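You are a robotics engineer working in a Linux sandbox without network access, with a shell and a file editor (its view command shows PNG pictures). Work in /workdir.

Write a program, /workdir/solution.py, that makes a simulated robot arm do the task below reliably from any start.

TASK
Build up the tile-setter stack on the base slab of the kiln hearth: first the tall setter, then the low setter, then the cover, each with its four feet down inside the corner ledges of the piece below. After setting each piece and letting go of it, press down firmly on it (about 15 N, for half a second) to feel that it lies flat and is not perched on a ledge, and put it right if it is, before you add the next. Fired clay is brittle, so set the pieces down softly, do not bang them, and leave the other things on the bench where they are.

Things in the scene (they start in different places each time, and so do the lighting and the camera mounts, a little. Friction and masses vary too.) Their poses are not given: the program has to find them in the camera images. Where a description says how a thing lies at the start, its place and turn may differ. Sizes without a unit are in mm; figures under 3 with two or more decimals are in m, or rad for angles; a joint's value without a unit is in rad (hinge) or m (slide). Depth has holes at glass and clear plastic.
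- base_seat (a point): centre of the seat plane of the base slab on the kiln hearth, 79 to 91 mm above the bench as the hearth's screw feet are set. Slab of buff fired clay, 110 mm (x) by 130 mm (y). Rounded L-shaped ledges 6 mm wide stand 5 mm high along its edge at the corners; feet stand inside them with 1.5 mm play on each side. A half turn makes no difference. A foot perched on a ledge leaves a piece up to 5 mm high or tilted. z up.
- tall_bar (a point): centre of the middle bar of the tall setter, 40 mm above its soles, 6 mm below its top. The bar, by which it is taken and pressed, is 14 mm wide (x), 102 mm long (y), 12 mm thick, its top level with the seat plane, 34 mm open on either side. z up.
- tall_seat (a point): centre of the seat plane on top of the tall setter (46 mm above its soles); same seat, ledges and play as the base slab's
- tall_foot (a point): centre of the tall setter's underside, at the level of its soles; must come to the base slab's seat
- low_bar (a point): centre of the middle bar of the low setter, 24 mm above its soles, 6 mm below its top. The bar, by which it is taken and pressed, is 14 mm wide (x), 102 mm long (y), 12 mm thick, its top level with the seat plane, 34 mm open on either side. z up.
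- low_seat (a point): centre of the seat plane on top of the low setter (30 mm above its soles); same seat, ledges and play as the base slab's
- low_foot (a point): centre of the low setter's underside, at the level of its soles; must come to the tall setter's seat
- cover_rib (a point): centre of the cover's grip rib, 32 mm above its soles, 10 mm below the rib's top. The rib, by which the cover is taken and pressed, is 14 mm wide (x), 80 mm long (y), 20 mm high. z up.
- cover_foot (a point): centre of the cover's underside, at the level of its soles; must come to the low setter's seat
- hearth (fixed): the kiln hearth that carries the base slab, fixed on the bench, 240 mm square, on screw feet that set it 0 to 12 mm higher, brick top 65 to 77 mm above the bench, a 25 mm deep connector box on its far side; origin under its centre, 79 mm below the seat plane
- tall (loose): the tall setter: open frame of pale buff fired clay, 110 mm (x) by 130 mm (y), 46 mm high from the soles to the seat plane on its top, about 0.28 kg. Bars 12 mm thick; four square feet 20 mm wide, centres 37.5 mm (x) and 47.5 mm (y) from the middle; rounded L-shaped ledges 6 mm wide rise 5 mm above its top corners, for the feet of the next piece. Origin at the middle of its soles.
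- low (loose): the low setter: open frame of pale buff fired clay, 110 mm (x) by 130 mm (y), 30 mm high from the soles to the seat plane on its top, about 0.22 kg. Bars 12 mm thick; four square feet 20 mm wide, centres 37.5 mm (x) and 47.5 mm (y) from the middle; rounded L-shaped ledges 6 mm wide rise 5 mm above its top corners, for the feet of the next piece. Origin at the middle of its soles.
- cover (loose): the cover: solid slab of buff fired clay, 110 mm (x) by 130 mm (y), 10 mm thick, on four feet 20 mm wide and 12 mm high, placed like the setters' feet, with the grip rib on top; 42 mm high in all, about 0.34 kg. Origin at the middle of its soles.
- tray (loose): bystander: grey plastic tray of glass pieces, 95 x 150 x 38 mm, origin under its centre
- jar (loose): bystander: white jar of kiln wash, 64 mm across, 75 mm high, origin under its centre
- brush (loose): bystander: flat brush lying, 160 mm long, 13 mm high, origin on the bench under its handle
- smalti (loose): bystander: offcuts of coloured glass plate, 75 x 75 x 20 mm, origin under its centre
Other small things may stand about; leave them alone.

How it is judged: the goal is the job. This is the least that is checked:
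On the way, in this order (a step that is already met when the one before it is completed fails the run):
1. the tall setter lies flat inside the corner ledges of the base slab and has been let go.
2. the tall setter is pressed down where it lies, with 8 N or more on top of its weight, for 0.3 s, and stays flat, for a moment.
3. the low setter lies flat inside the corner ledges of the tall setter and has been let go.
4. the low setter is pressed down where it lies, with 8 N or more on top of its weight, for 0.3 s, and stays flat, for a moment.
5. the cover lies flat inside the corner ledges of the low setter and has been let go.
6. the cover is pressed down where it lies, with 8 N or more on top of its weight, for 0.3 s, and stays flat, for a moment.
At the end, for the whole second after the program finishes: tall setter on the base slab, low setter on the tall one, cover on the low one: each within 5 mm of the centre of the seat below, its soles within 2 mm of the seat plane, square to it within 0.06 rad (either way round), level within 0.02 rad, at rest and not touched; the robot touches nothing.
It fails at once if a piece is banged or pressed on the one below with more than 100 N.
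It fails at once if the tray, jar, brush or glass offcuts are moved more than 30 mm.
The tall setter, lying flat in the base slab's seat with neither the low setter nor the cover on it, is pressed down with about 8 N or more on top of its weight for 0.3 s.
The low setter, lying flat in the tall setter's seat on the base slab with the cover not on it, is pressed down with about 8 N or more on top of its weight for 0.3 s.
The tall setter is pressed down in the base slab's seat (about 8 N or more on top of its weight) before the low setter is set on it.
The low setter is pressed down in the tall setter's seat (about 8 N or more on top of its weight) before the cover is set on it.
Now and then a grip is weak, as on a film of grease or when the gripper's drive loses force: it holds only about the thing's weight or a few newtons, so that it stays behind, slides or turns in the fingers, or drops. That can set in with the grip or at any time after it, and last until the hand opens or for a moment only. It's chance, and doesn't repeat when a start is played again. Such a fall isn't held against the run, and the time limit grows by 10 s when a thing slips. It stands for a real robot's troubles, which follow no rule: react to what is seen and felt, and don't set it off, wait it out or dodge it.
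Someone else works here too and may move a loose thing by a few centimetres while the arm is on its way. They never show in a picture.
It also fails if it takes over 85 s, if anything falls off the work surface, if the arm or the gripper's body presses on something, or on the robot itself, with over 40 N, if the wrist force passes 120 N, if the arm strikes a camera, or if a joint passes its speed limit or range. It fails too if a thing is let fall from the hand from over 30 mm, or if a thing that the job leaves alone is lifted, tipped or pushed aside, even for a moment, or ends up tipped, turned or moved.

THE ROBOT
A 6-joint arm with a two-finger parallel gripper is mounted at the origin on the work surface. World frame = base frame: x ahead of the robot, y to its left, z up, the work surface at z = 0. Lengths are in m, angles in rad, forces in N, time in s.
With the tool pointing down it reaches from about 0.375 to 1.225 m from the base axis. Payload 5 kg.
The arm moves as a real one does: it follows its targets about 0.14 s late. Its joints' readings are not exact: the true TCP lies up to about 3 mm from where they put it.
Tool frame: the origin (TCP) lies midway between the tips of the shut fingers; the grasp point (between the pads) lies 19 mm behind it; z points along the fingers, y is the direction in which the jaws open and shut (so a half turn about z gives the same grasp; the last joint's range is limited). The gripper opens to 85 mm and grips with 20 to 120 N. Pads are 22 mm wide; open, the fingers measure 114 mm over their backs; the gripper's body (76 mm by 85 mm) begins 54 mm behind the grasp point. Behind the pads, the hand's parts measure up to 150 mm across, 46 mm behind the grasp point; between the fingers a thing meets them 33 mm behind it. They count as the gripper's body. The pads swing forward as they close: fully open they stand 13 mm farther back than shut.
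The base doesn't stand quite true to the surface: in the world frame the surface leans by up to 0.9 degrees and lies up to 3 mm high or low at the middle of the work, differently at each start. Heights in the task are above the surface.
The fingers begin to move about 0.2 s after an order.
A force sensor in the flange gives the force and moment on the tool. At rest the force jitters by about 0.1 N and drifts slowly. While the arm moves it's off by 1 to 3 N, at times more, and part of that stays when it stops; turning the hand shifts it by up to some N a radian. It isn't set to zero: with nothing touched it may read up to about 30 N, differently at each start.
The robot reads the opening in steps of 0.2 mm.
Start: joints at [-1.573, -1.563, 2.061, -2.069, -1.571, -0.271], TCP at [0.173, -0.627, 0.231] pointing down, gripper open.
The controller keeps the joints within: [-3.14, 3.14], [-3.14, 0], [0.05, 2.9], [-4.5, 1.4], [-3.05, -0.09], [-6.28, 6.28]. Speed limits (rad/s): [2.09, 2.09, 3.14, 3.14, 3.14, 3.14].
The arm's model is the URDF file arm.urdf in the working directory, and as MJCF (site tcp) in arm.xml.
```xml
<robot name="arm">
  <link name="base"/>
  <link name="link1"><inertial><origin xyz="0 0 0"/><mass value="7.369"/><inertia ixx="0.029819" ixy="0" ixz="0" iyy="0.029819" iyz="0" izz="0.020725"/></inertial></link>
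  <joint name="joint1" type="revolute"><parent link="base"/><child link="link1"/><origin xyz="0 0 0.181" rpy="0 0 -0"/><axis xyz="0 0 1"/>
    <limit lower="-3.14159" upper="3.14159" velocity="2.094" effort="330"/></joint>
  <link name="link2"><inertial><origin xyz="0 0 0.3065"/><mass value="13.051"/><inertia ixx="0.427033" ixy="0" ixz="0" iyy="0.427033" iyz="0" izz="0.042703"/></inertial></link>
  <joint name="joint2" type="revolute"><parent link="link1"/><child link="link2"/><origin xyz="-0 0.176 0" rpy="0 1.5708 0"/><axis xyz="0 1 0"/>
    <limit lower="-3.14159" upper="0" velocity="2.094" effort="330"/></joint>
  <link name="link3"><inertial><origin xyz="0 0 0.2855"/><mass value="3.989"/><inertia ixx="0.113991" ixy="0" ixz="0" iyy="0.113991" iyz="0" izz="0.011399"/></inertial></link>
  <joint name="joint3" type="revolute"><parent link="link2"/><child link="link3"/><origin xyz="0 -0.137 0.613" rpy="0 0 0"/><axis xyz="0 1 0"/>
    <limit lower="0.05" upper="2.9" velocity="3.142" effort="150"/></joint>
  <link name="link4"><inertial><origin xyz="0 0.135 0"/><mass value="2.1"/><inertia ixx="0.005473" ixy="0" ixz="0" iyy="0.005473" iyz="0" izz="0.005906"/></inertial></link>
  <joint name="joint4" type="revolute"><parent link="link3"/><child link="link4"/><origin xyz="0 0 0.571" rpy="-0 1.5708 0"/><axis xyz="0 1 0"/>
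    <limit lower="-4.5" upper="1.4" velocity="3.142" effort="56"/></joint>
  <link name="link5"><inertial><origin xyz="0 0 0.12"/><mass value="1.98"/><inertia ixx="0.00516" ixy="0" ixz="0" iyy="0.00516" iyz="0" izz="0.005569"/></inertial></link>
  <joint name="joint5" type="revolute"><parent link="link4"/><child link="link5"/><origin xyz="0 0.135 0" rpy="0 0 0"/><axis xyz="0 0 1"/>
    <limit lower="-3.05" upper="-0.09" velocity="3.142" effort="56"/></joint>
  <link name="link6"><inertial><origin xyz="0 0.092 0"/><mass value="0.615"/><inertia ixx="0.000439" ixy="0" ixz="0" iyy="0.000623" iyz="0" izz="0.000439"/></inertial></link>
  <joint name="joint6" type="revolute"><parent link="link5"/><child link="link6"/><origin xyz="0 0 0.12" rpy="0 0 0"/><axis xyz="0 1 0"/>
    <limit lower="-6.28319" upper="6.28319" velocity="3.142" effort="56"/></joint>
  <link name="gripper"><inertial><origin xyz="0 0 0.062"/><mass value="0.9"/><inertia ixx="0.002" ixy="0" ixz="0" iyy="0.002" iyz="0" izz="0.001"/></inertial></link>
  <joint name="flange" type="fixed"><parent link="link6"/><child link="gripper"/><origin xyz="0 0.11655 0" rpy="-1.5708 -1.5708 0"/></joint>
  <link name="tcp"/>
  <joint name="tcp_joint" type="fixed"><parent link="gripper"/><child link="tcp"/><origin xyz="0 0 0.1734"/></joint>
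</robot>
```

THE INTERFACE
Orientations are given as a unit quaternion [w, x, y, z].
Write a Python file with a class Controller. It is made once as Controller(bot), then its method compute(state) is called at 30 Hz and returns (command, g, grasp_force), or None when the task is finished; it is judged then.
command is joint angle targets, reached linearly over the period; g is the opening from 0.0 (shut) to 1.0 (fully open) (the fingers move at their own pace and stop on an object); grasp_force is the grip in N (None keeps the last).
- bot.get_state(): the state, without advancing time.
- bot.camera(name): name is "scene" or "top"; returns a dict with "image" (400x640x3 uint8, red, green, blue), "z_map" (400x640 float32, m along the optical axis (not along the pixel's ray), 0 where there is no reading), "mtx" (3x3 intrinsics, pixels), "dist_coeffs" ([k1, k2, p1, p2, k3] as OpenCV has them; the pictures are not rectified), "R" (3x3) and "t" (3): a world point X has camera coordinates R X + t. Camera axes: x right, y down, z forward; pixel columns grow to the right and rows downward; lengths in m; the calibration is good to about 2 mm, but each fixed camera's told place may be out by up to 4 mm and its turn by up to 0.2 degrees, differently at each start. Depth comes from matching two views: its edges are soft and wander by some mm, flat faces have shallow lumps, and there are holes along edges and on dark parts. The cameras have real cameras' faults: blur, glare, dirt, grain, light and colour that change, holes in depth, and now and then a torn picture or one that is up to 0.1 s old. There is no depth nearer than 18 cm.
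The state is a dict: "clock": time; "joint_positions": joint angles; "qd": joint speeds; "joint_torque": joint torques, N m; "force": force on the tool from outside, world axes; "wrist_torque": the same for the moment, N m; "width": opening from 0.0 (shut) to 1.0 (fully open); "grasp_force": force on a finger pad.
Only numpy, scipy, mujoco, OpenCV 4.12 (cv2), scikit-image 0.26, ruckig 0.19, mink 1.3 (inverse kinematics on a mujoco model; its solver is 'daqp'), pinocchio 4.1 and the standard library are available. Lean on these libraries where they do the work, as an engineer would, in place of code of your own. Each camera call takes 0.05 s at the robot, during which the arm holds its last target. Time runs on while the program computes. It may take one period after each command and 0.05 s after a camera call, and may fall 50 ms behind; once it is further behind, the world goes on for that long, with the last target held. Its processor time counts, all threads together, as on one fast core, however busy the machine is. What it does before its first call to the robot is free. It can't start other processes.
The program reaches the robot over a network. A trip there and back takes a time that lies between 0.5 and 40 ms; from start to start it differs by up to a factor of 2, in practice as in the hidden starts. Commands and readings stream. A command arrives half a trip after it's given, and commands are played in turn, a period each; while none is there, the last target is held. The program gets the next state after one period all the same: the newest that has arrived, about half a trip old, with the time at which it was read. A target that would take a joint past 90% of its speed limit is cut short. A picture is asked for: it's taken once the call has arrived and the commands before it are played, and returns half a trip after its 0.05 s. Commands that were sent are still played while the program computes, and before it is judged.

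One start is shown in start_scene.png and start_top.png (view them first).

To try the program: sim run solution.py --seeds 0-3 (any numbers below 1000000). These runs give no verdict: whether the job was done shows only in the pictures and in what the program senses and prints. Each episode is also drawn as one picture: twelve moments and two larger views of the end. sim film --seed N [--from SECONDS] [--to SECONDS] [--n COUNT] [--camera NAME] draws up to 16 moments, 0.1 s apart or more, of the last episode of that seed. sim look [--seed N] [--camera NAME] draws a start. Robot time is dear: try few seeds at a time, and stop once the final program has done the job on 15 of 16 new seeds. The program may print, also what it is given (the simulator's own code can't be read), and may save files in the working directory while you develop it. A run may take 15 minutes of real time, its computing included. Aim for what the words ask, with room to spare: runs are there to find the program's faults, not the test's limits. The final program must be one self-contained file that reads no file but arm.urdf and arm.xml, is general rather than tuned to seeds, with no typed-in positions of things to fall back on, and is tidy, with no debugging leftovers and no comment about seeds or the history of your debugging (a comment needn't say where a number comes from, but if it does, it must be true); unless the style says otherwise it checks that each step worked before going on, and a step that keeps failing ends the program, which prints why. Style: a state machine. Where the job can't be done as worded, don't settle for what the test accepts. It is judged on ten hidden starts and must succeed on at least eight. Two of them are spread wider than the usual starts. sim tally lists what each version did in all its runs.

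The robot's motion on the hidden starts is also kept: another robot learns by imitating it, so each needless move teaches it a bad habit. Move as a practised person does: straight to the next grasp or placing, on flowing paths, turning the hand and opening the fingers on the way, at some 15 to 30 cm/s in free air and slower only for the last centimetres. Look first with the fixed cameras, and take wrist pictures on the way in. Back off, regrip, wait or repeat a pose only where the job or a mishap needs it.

View /workdir/start_scene.png

View /workdir/start_top.png

```bash
cd /workdir; ls -la; cat arm.xml; sim --help; nproc; python -V
```

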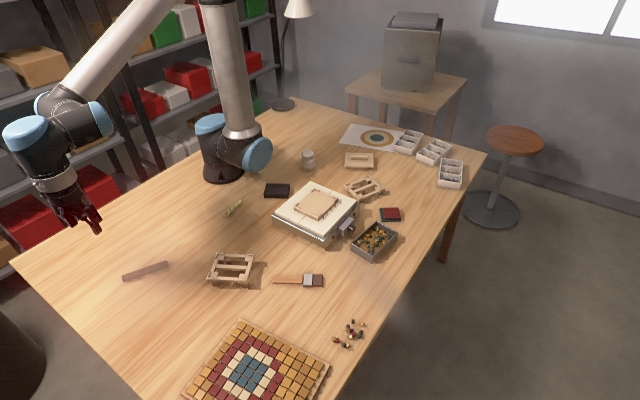

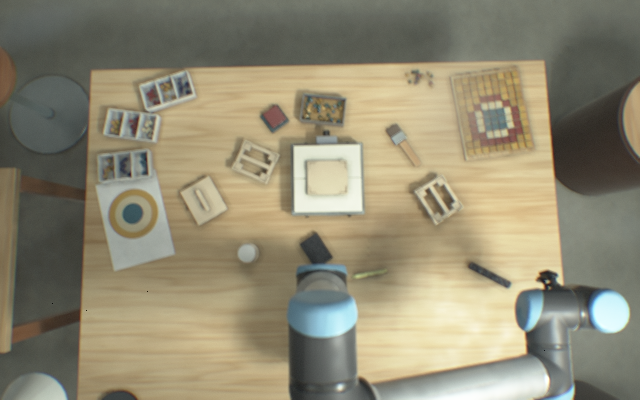

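```text
total 688
drwxr-xr-x  3 agent agent   4096 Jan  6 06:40 .
drwxr-xr-x 23 root  root    4096 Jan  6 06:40 ..
-rw-r--r--  1 agent agent   2861 Jan  1  1970 arm.urdf
-rw-r--r--  1 agent agent   1916 Jan  1  1970 arm.xml
drwxr-xr-x  2 agent agent   4096 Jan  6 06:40 pics
-rw-r--r--  1 agent agent 366307 Jan  1  1970 start_scene.png
-rw-r--r--  1 agent agent 311788 Jan  1  1970 start_top.png
<mujoco model="arm">
  <compiler angle="radian" eulerseq="XYZ"/>
  <worldbody>
    <body name="link1" pos="0 0 0.181" euler="0 0 -0">
      <joint name="joint1" axis="0 0 1" range="-3.14159 3.14159" armature="7.38"/>
      <inertial pos="0 0 0" mass="7.369" fullinertia="0.029819 0.029819 0.020725 0 0 0"/>
      <body name="link2" pos="-0 0.176 0" euler="0 1.5708 0">
        <joint name="joint2" axis="0 1 0" range="-3.14159 0" armature="7.38"/>
        <inertial pos="0 0 0.3065" mass="13.051" fullinertia="0.427033 0.427033 0.042703 0 0 0"/>
        <body name="link3" pos="0 -0.137 0.613" euler="0 0 0">
          <joint name="joint3" axis="0 1 0" range="0.05 2.9" armature="2.77"/>
          <inertial pos="0 0 0.2855" mass="3.989" fullinertia="0.113991 0.113991 0.011399 0 0 0"/>
          <body name="link4" pos="0 0 0.571" euler="-0 1.5708 0">
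            <joint name="joint4" axis="0 1 0" range="-4.5 1.4" armature="0.847"/>
            <inertial pos="0 0.135 0" mass="2.1" fullinertia="0.005473 0.005473 0.005906 0 0 0"/>
            <body name="link5" pos="0 0.135 0" euler="0 0 0">
              <joint name="joint5" axis="0 0 1" range="-3.05 -0.09" armature="0.839"/>
              <inertial pos="0 0 0.12" mass="1.98" fullinertia="0.00516 0.00516 0.005569 0 0 0"/>
              <body name="link6" pos="0 0 0.12" euler="0 0 0">
                <joint name="joint6" axis="0 1 0" range="-6.28319 6.28319" armature="0.833"/>
                <inertial pos="0 0.092 0" mass="0.615" fullinertia="0.000439 0.000623 0.000439 0 0 0"/>
                <body name="gripper" pos="0 0.11655 0" euler="-1.5708 -1.5708 0">
                  <inertial pos="0 0 0.062" mass="0.9" diaginertia="0.002 0.002 0.001"/>
                  <site name="tcp" pos="0 0 0.1734"/>
                </body>
              </body>
            </body>
          </body>
        </body>
      </body>
    </body>
  </worldbody>
</mujoco>usage: sim [-h] {run,look,film,tally} ...

positional arguments:
  {run,look,film,tally}

options:
  -h, --help            show this help message and exit
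4
Python 3.13.15
```

```bash
cd /workdir; for c in run look film tally; do sim $c --help; done; ls pics; cat arm.urdf | head -5; sim tally
```

```text
usage: sim run [-h] [--seeds SEEDS] [--film] program

positional arguments:
  program

options:
  -h, --help     show this help message and exit
  --seeds SEEDS
  --film
usage: sim look [-h] [--seed SEED] [--camera CAMERA]

options:
  -h, --help       show this help message and exit
  --seed SEED
  --camera CAMERA
usage: sim film [-h] [--seed SEED] [--from START] [--to STOP] [--n N]
                [--camera CAMERA]

options:
  -h, --help       show this help message and exit
  --seed SEED
  --from START
  --to STOP
  --n N
  --camera CAMERA
usage: sim tally [-h] [program]

positional arguments:
  program

options:
  -h, --help  show this help message and exit
<robot name="arm">
  <link name="base"/>
  <link name="link1"><inertial><origin xyz="0 0 0"/><mass value="7.369"/><inertia ixx="0.029819" ixy="0" ixz="0" iyy="0.029819" iyz="0" izz="0.020725"/></inertial></link>
  <joint name="joint1" type="revolute"><parent link="base"/><child link="link1"/><origin xyz="0 0 0.181" rpy="0 0 -0"/><axis xyz="0 0 1"/>
    <limit lower="-3.14159" upper="3.14159" velocity="2.094" effort="330"/></joint>
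no runs yet
```

```bash
cd /workdir; mkdir -p dev data; cat > dev/cap.py <<'E'
import numpy as np, pickle, time, os
class Controller:
    def __init__(s, bot):
        s.bot=bot; s.n=0; s.st=[]
        st=bot.get_state(); s.q=np.array(st['joint_positions']); print(st)
        s.fr={'top':[], 'scene':[]}
        for i in range(6):
            for c in s.fr:
                d=bot.camera(c); d['clock']=bot.get_state()['clock']; s.fr[c].append(d)
        print([d['clock'] for d in s.fr['top']])
    def compute(s, state):
        s.n+=1; s.st.append(state)
        if s.n>3:
            k=0
            while os.path.exists(f'/workdir/data/cap{k}.pkl'): k+=1
            pickle.dump((s.fr,s.st),open(f'/workdir/data/cap{k}.pkl','wb')); print('saved',k, os.getcwd())
            return None
        return s.q,1.0,None
E
time sim run dev/cap.py --seeds 0-0; ls data pics
```

```text
seed 0: ran (2.45 s)
  peaks (forces smoothed over 0.04 s; joint_speed as a share of its limit): {'wrist_N': 0.03, 'joint_speed': 0.0}
  printed:
    {'clock': 0.0, 'joint_positions': array([-1.57300294, -1.56330141,  2.06120549, -2.06879896, -1.57080158,
           -0.27100769]), 'qd': array([ 8.18719113e-04, -5.36088273e-04, -1.73253089e-03, -1.02415478e-03,
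           -1.29563765e-03,  5.61889149e-05]), 'joint_torque': array([-2.44002638e-01, -4.13210448e+01, -4.16616563e+01, -4.14998856e+00,
           -1.77463688e-02,  3.67201420e-03]), 'force': array([  7.39626127,  13.91136592, -23.28212892]), 'wrist_torque': array([ 0.48141418, -0.03534543,  0.13233781]), 'grasp_force': 0.0, 'width': 1.0008196721311475}
    [0.0667, 0.2417, 0.4167, 0.5833, 0.7583, 0.925]
    saved 0 /workdir
seed 0 drawn, picture: /workdir/pics/film_1_0.png
1 run
data:
cap0.pkl

pics:
film_1_0.png

real	0m28.245s
user	0m0.070s
sys	0m0.013s
```

```bash
cd /workdir; sed -i 's/; print(st)//; s/range(6)/range(4)/' dev/cap.py; for s in 1 2 3 4 5 6 7; do sim run dev/cap.py --seeds $s | grep -E 'seed|saved'; done
cat > dev/v.py <<'E'
import pickle,numpy as np,cv2
np.set_printoptions(precision=4,suppress=True)
fr,st=pickle.load(open('data/cap0.pkl','rb'))
for c in fr:
    d=fr[c][0]; print(c,d['mtx'],d['dist_coeffs'],d['R'],-d['R'].T@d['t'],d['z_map'].dtype,sep='\n')
ims=[]
for k in range(8):
    fr,st=pickle.load(open(f'data/cap{k}.pkl','rb'))
    ims.append(np.hstack([fr['top'][0]['image'],fr['scene'][0]['image']]))
cv2.imwrite('pics/a.png',np.vstack(ims[:4])[...,::-1]);cv2.imwrite('pics/b.png',np.vstack(ims[4:])[...,::-1])
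E
python dev/v.py
```

View /workdir/pics/film_1_0.png

View /workdir/pics/a.png

View /workdir/pics/b.png

```text
seed 1: ran (1.97 s)
    saved 1 /workdir
seed 1 drawn, picture: /workdir/pics/film_2_1.png
seed 2: ran (2.03 s)
    saved 2 /workdir
seed 2 drawn, picture: /workdir/pics/film_3_2.png
seed 3: ran (2.05 s)
    saved 3 /workdir
seed 3 drawn, picture: /workdir/pics/film_4_3.png
seed 4: ran (2.12 s)
    saved 4 /workdir
seed 4 drawn, picture: /workdir/pics/film_5_4.png
seed 5: ran (2.03 s)
    saved 5 /workdir
seed 5 drawn, picture: /workdir/pics/film_6_5.png
seed 6: ran (2.07 s)
    saved 6 /workdir
seed 6 drawn, picture: /workdir/pics/film_7_6.png
seed 7: ran (2.02 s)
    saved 7 /workdir
seed 7 drawn, picture: /workdir/pics/film_8_7.png
top
[[489.59   0.   316.41]
 [  0.   489.59 177.19]
 [  0.     0.     1.  ]]
[0. 0. 0. 0. 0.]
[[-0.0059 -1.     -0.0073]
 [-0.9901  0.0069 -0.1404]
 [ 0.1404  0.0064 -0.9901]]
[ 0.3416 -0.0248  1.6423]
float32
scene
[[360.0944   0.     323.3778]
 [  0.     359.6389 199.7389]
 [  0.       0.       1.    ]]
[-0.0562  0.0644  0.0006  0.0008 -0.0208]
[[ 0.8101  0.5862  0.0056]
 [ 0.3944 -0.5379 -0.745 ]
 [-0.4337  0.6058 -0.667 ]]
[ 1.1374 -0.818   0.9781]
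float32
```

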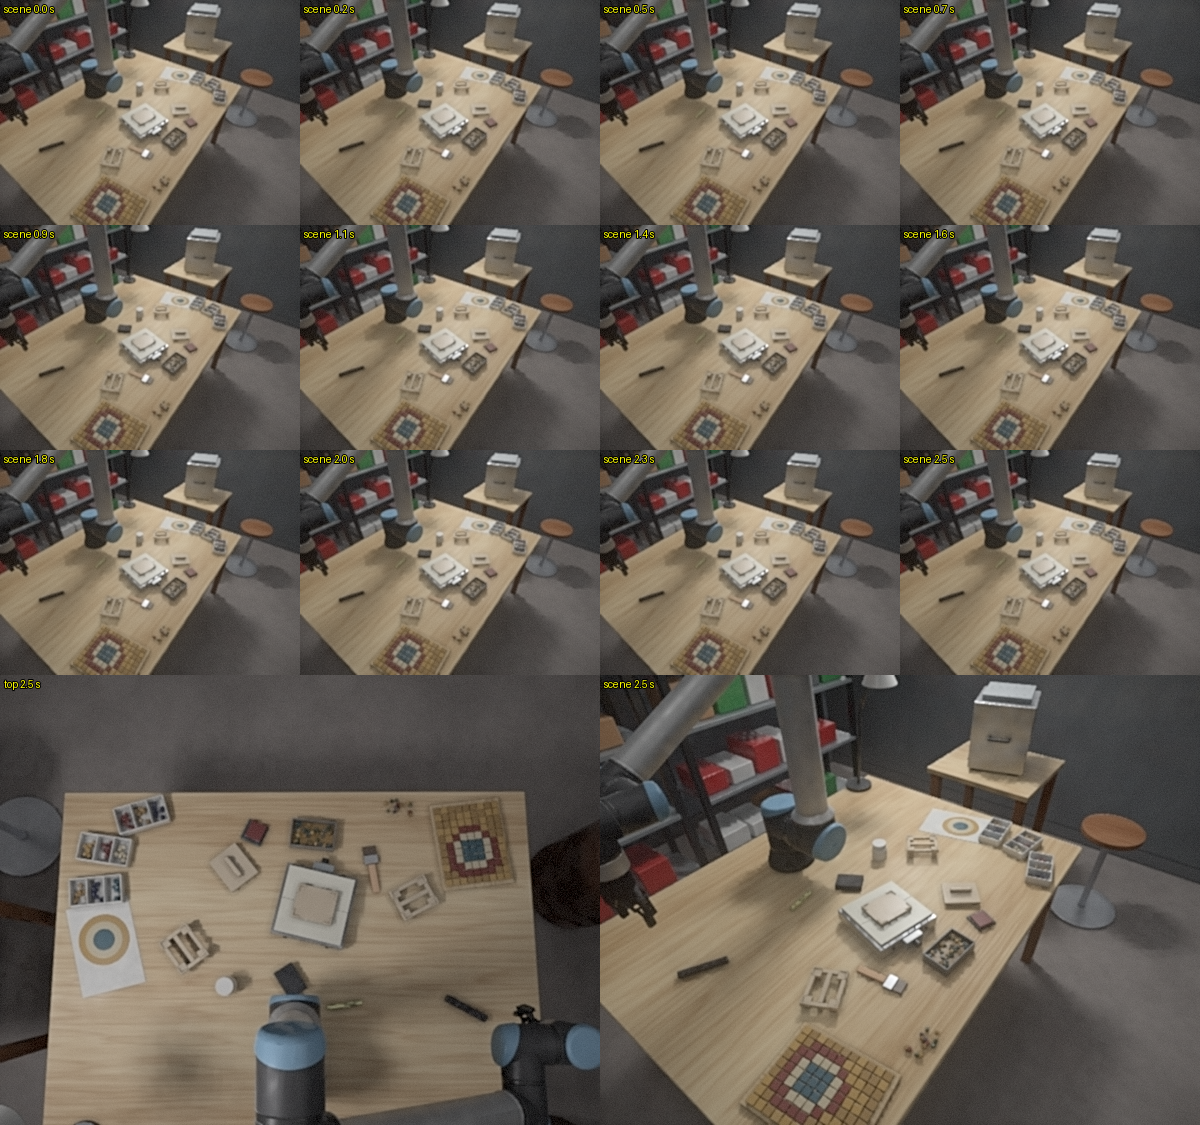

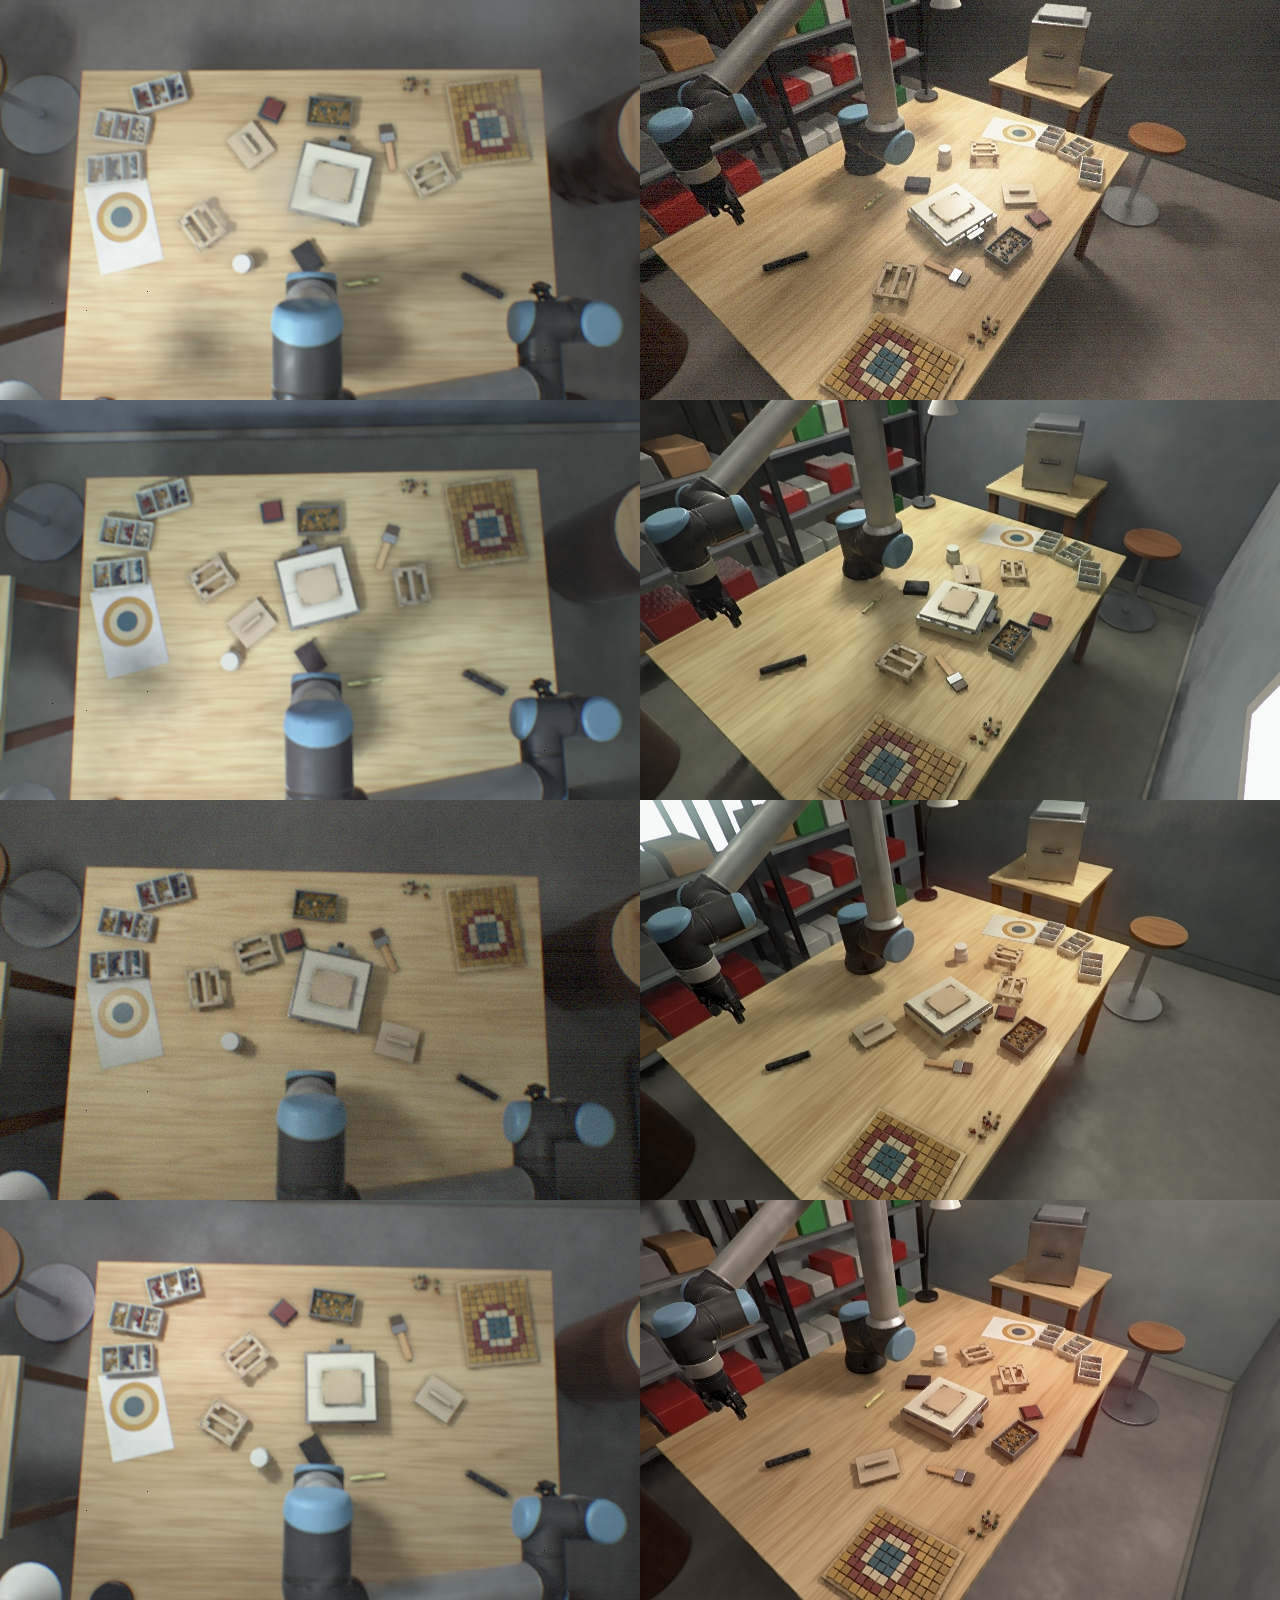

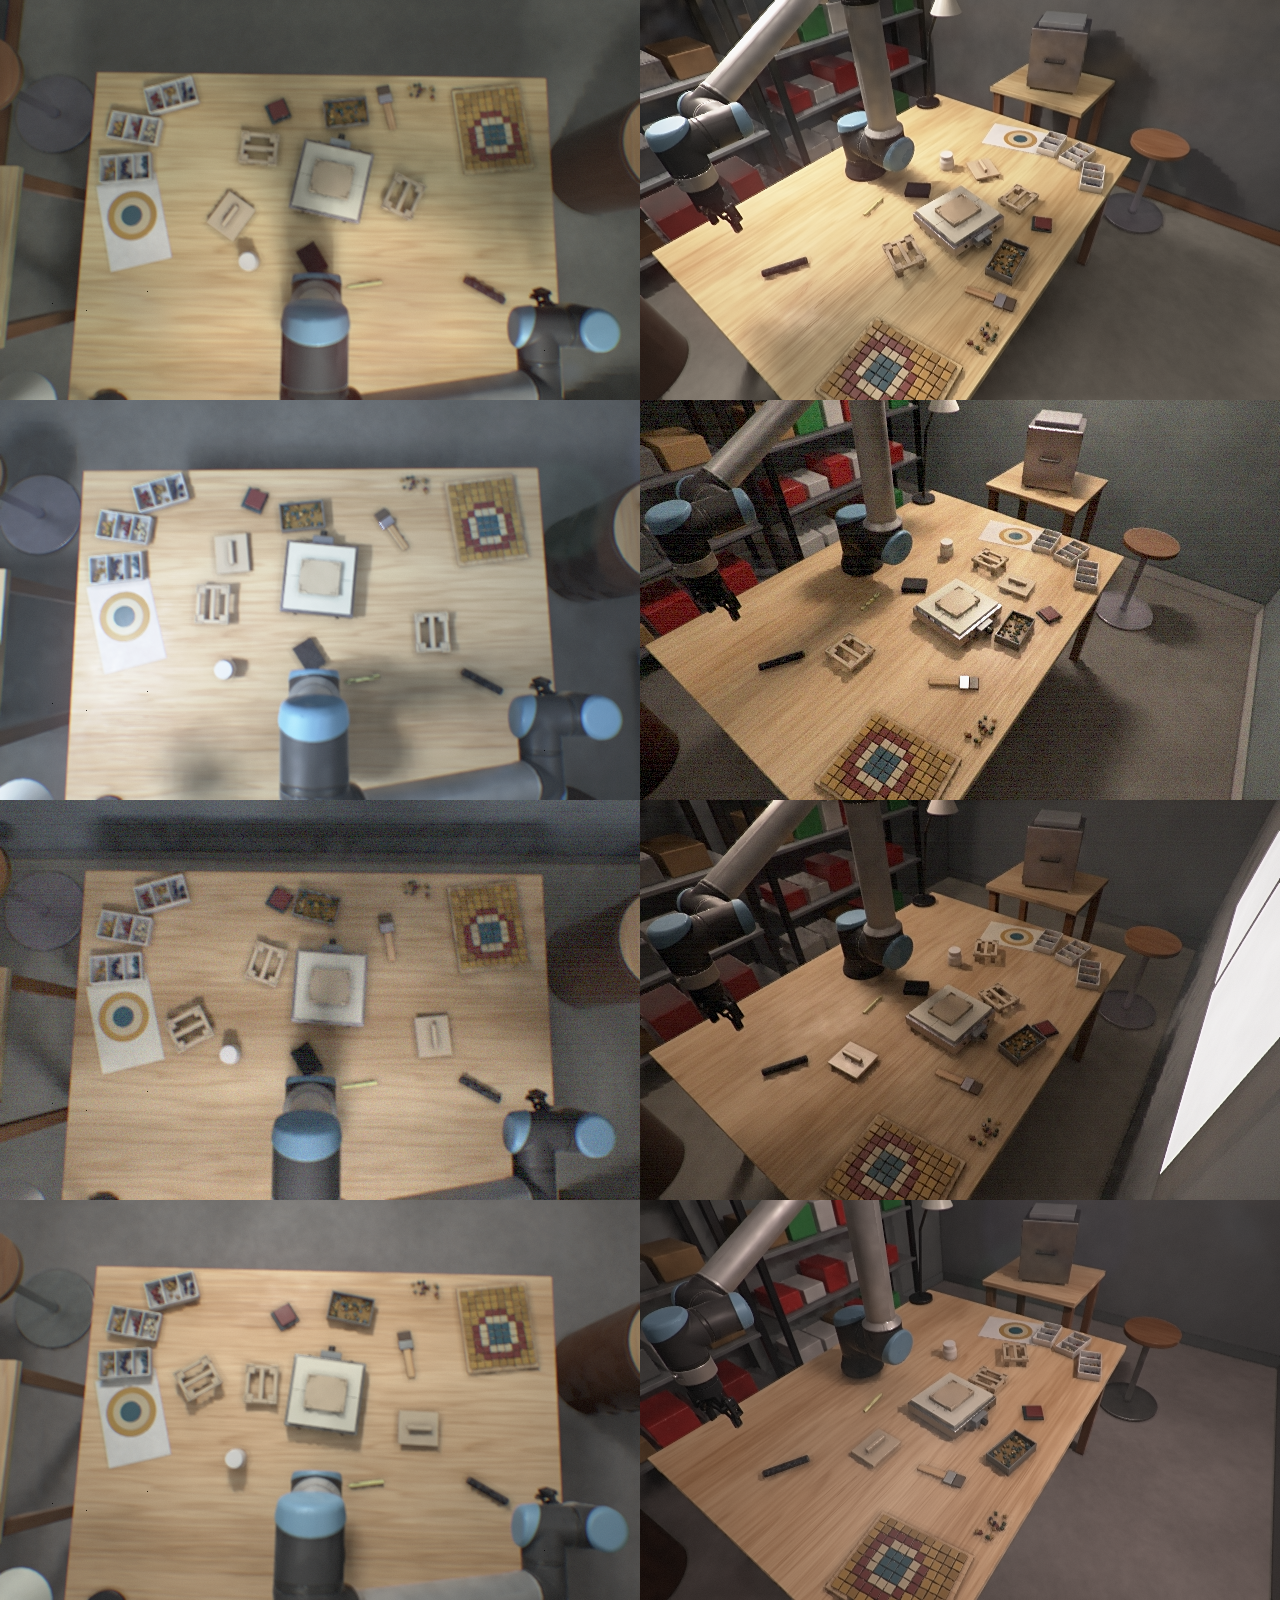

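```bash
cd /workdir; cat > dev/v.py <<'E'
import pickle,numpy as np,cv2,sys
np.set_printoptions(precision=4,suppress=True)
def cloud(d):
    u,v=np.meshgrid(np.arange(640.),np.arange(400.))
    n=cv2.undistortPoints(np.stack([u,v],-1).reshape(-1,1,2),d['mtx'],np.array(d['dist_coeffs'])).reshape(400,640,2)
    z=d['z_map']; P=np.dstack([n*z[...,None],z]); return (P-d['t'])@d['R']
for k in map(int,sys.argv[1:]):
  fr,st=pickle.load(open(f'data/cap{k}.pkl','rb'))
  rows=[]
  for c,(x0,y0) in (('top',(170,90)),('scene',(200,120))):
    Z=np.array([np.where(d['z_map']>0,cloud(d)[...,2],np.nan) for d in fr[c]])
    print(c,'temporal std',np.nanmedian(np.nanstd(Z[:,150:300,200:400],0)))
    def col(h):
        o=cv2.applyColorMap(np.clip((np.nan_to_num(h)+.01)/.11*255,0,255).astype('u1'),cv2.COLORMAP_TURBO); o[np.isnan(h)]=0; return o
    ims=[np.mean([d['image'] for d in fr[c]],0).astype('u1')[...,::-1],col(Z[0]),col(np.nanmean(Z,0))]
    rows.append(np.vstack([cv2.resize(i[y0:y0+190,x0:x0+300],None,fx=3,fy=3,interpolation=cv2.INTER_NEAREST) for i in ims]))
  cv2.imwrite(f'pics/d{k}.png',np.hstack(rows))
E
python dev/v.py 0 6 2>/dev/null
```

View /workdir/pics/d0.png

View /workdir/pics/d6.png

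```text
top temporal std 0.003958970126173142
scene temporal std 0.002477887735712052
top temporal std 0.003582546837724398
scene temporal std 0.002208662838883154
```

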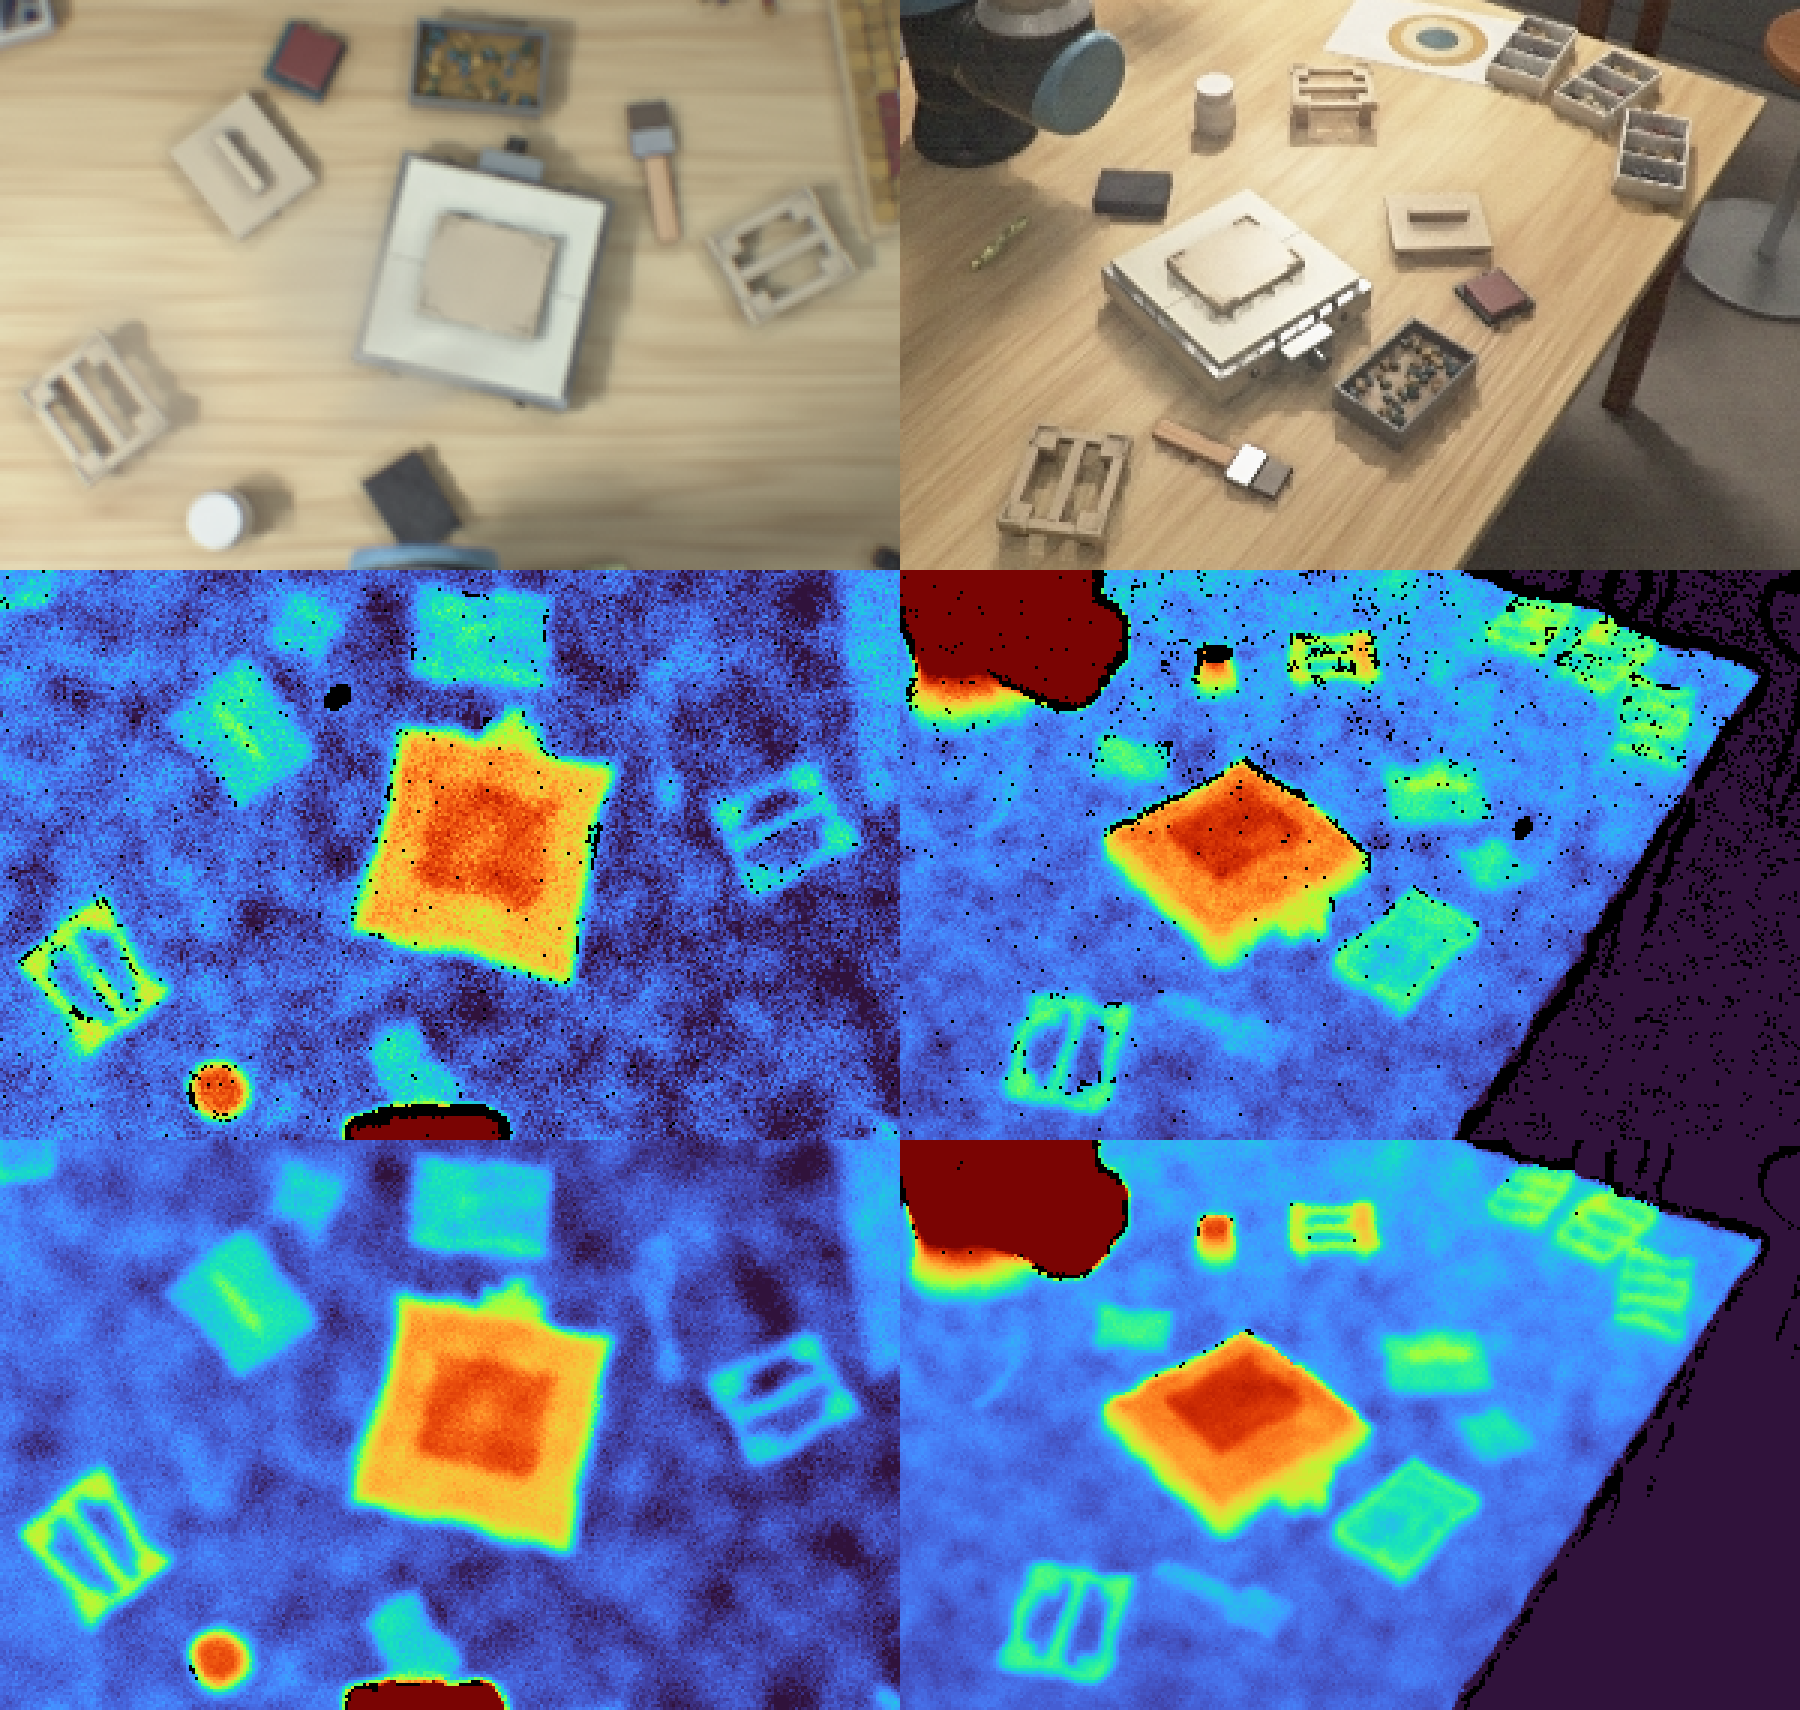

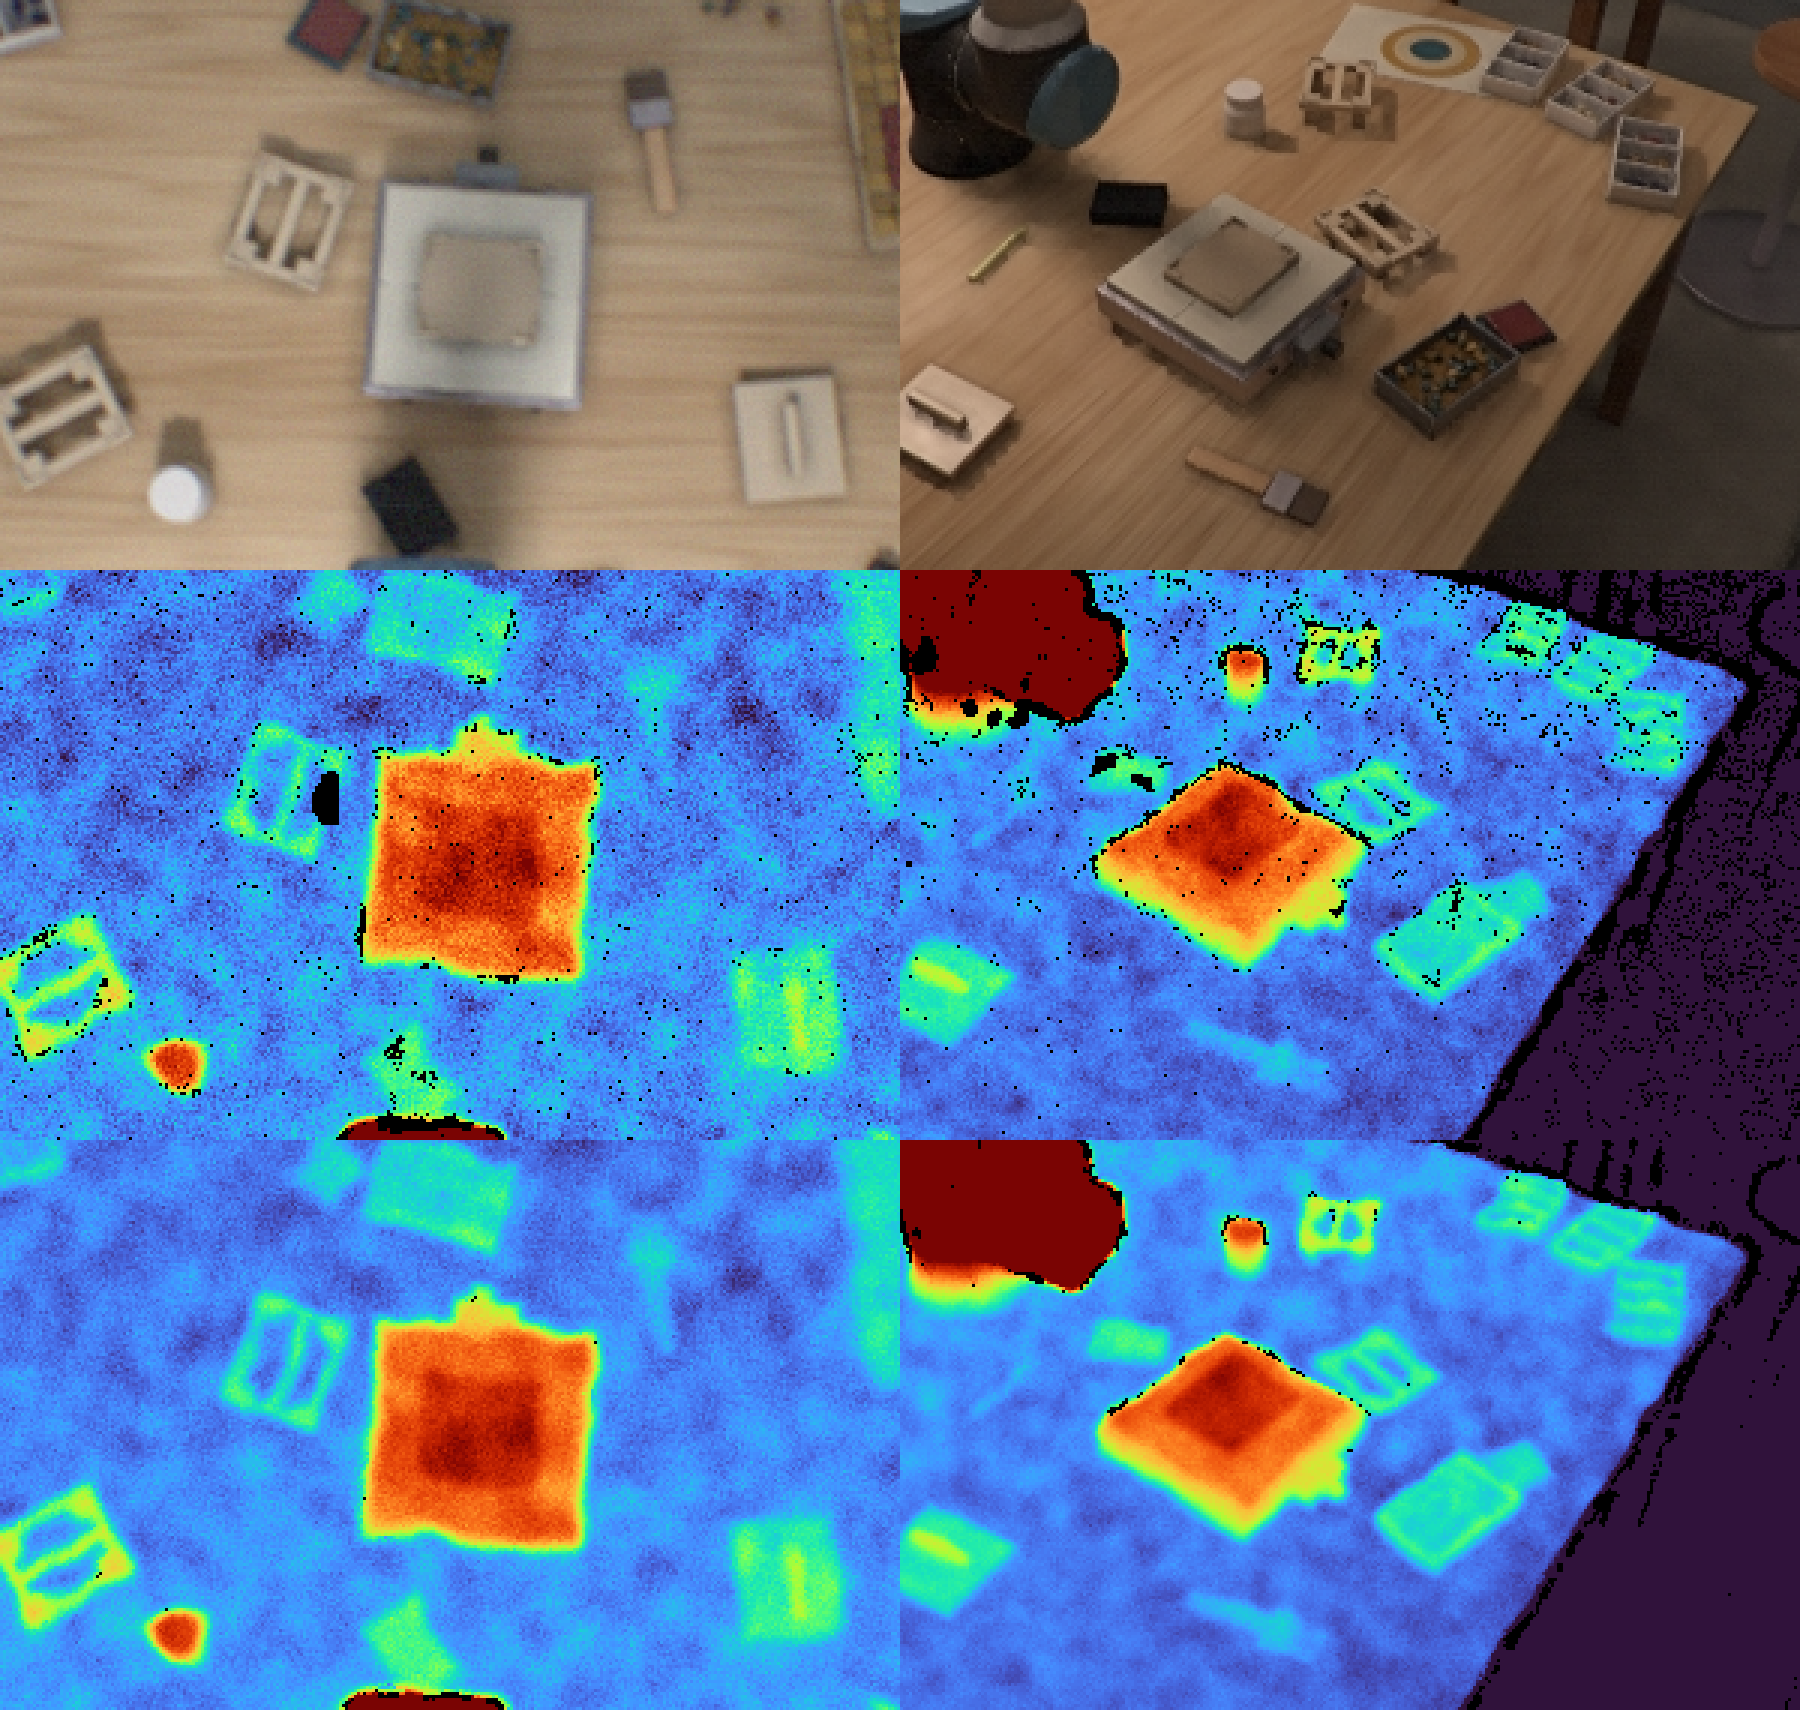

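```bash
cd /workdir; cat > dev/p0.py <<'E'
import pickle,numpy as np,cv2,time
from scipy.spatial.transform import Rotation
np.set_printoptions(precision=4,suppress=True,linewidth=160)
def rays(d):
    u,v=np.meshgrid(np.arange(640.),np.arange(400.))
    n=cv2.undistortPoints(np.stack([u,v],-1).reshape(-1,1,2),d['mtx'],np.array(d['dist_coeffs'])).reshape(400,640,2)
    return np.dstack([n,np.ones((400,640))])@d['R']
for k in range(8):
    fr,st=pickle.load(open(f'data/cap{k}.pkl','rb'))
    for c in fr:
        d=fr[c][0]; r=rays(d); o=-d['R'].T@d['t']
        out=[]
        for d in fr[c][:2]:
            P=(o+r*d['z_map'][...,None])[d['z_map']>0]
            P=P[(P[:,0]>.2)&(P[:,0]<.9)&(abs(P[:,1])<.55)&(abs(P[:,2])<.03)]
            A=np.c_[P[:,0]-.6,P[:,1],np.ones(len(P))]; w=np.ones(len(P),bool)
            for th in (.012,.008,.008,.008,.008):
                p=np.linalg.lstsq(A[w],P[w,2],rcond=None)[0]; w=abs(A@p-P[:,2])<th
            out.append(p*1000)
        print(k,c,o,out, d['dist_coeffs'][:2])
print(np.std([s['force'] for s in st],0),np.std([s['wrist_torque'] for s in st],0),np.std([s['joint_positions'] for s in st],0)*1e3)
E
python dev/p0.py
```

```text
0 top [ 0.3416 -0.0248  1.6423] [array([0.1018, 9.0879, 1.2074]), array([0.3575, 8.6062, 1.0826])] [0. 0.]
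0 scene [ 1.1374 -0.818   0.9781] [array([-3.579 , 10.2437,  7.2176]), array([-2.6624, 10.0354,  7.2364])] [-0.0562  0.0644]
1 top [0.3468 0.0001 1.6649] [array([-11.6632,   2.6089,   3.9913]), array([-12.0943,   1.6858,   3.7676])] [0. 0.]
1 scene [ 1.1508 -0.831   0.9391] [array([-12.8251,   0.1761,  -5.6493]), array([-11.4761,   1.4324,  -5.534 ])] [-0.0562  0.0644]
2 top [ 0.3314 -0.0007  1.6643] [array([6.7798, 9.9744, 5.2932]), array([ 6.1072, 10.0404,  4.984 ])] [0. 0.]
2 scene [ 1.1545 -0.8153  0.9626] [array([ 3.2653, 15.0912,  1.2587]), array([ 3.7008, 14.6251,  1.2593])] [-0.0562  0.0644]
3 top [ 0.3243 -0.0075  1.6611] [array([14.9014,  1.8821,  1.3855]), array([15.8537,  1.1905,  1.5408])] [0. 0.]
3 scene [ 1.1412 -0.8254  0.9741] [array([14.5576,  2.8315, -7.5823]), array([15.2886,  2.7471, -7.5815])] [-0.0562  0.0644]
4 top [ 0.3415 -0.0097  1.6715] [array([-7.4841, -2.4468,  0.0318]), array([-8.5865, -2.4401,  0.3968])] [0. 0.]
4 scene [ 1.162  -0.7929  0.9689] [array([-10.3619,  -1.5735,   8.9742]), array([-10.1117,  -1.3666,   8.8659])] [-0.0562  0.0644]
5 top [ 0.3355 -0.0101  1.6529] [array([ 1.0533, 12.2933,  7.3297]), array([-0.4861, 13.3249,  6.9883])] [0. 0.]
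5 scene [ 1.1428 -0.8357  0.9573] [array([-3.1753, 11.7272, -2.71  ]), array([-3.7679, 13.1401, -2.3167])] [-0.0562  0.0644]
6 top [ 0.3808 -0.0196  1.6589] [array([-9.7108, -0.7826,  8.5961]), array([-9.0545,  0.1984,  8.9651])] [0. 0.]
6 scene [ 1.1487 -0.8198  0.9692] [array([-8.6125,  4.2145,  6.6792]), array([-8.6227,  3.758 ,  6.6061])] [-0.0562  0.0644]
7 top [ 0.3119 -0.0297  1.6453] [array([ 8.3493, 10.5065, -2.1057]), array([ 8.7993, 11.121 , -1.7759])] [0. 0.]
7 scene [ 1.1253 -0.8401  0.9398] [array([ 4.8167, 12.7547,  6.0962]), array([ 5.1275, 13.5529,  6.5041])] [-0.0562  0.0644]
[0.1989 0.0853 0.2296] [0.0012 0.0015 0.0036] [0.0018 0.0008 0.0018 0.0029 0.0008 0.0013]
```

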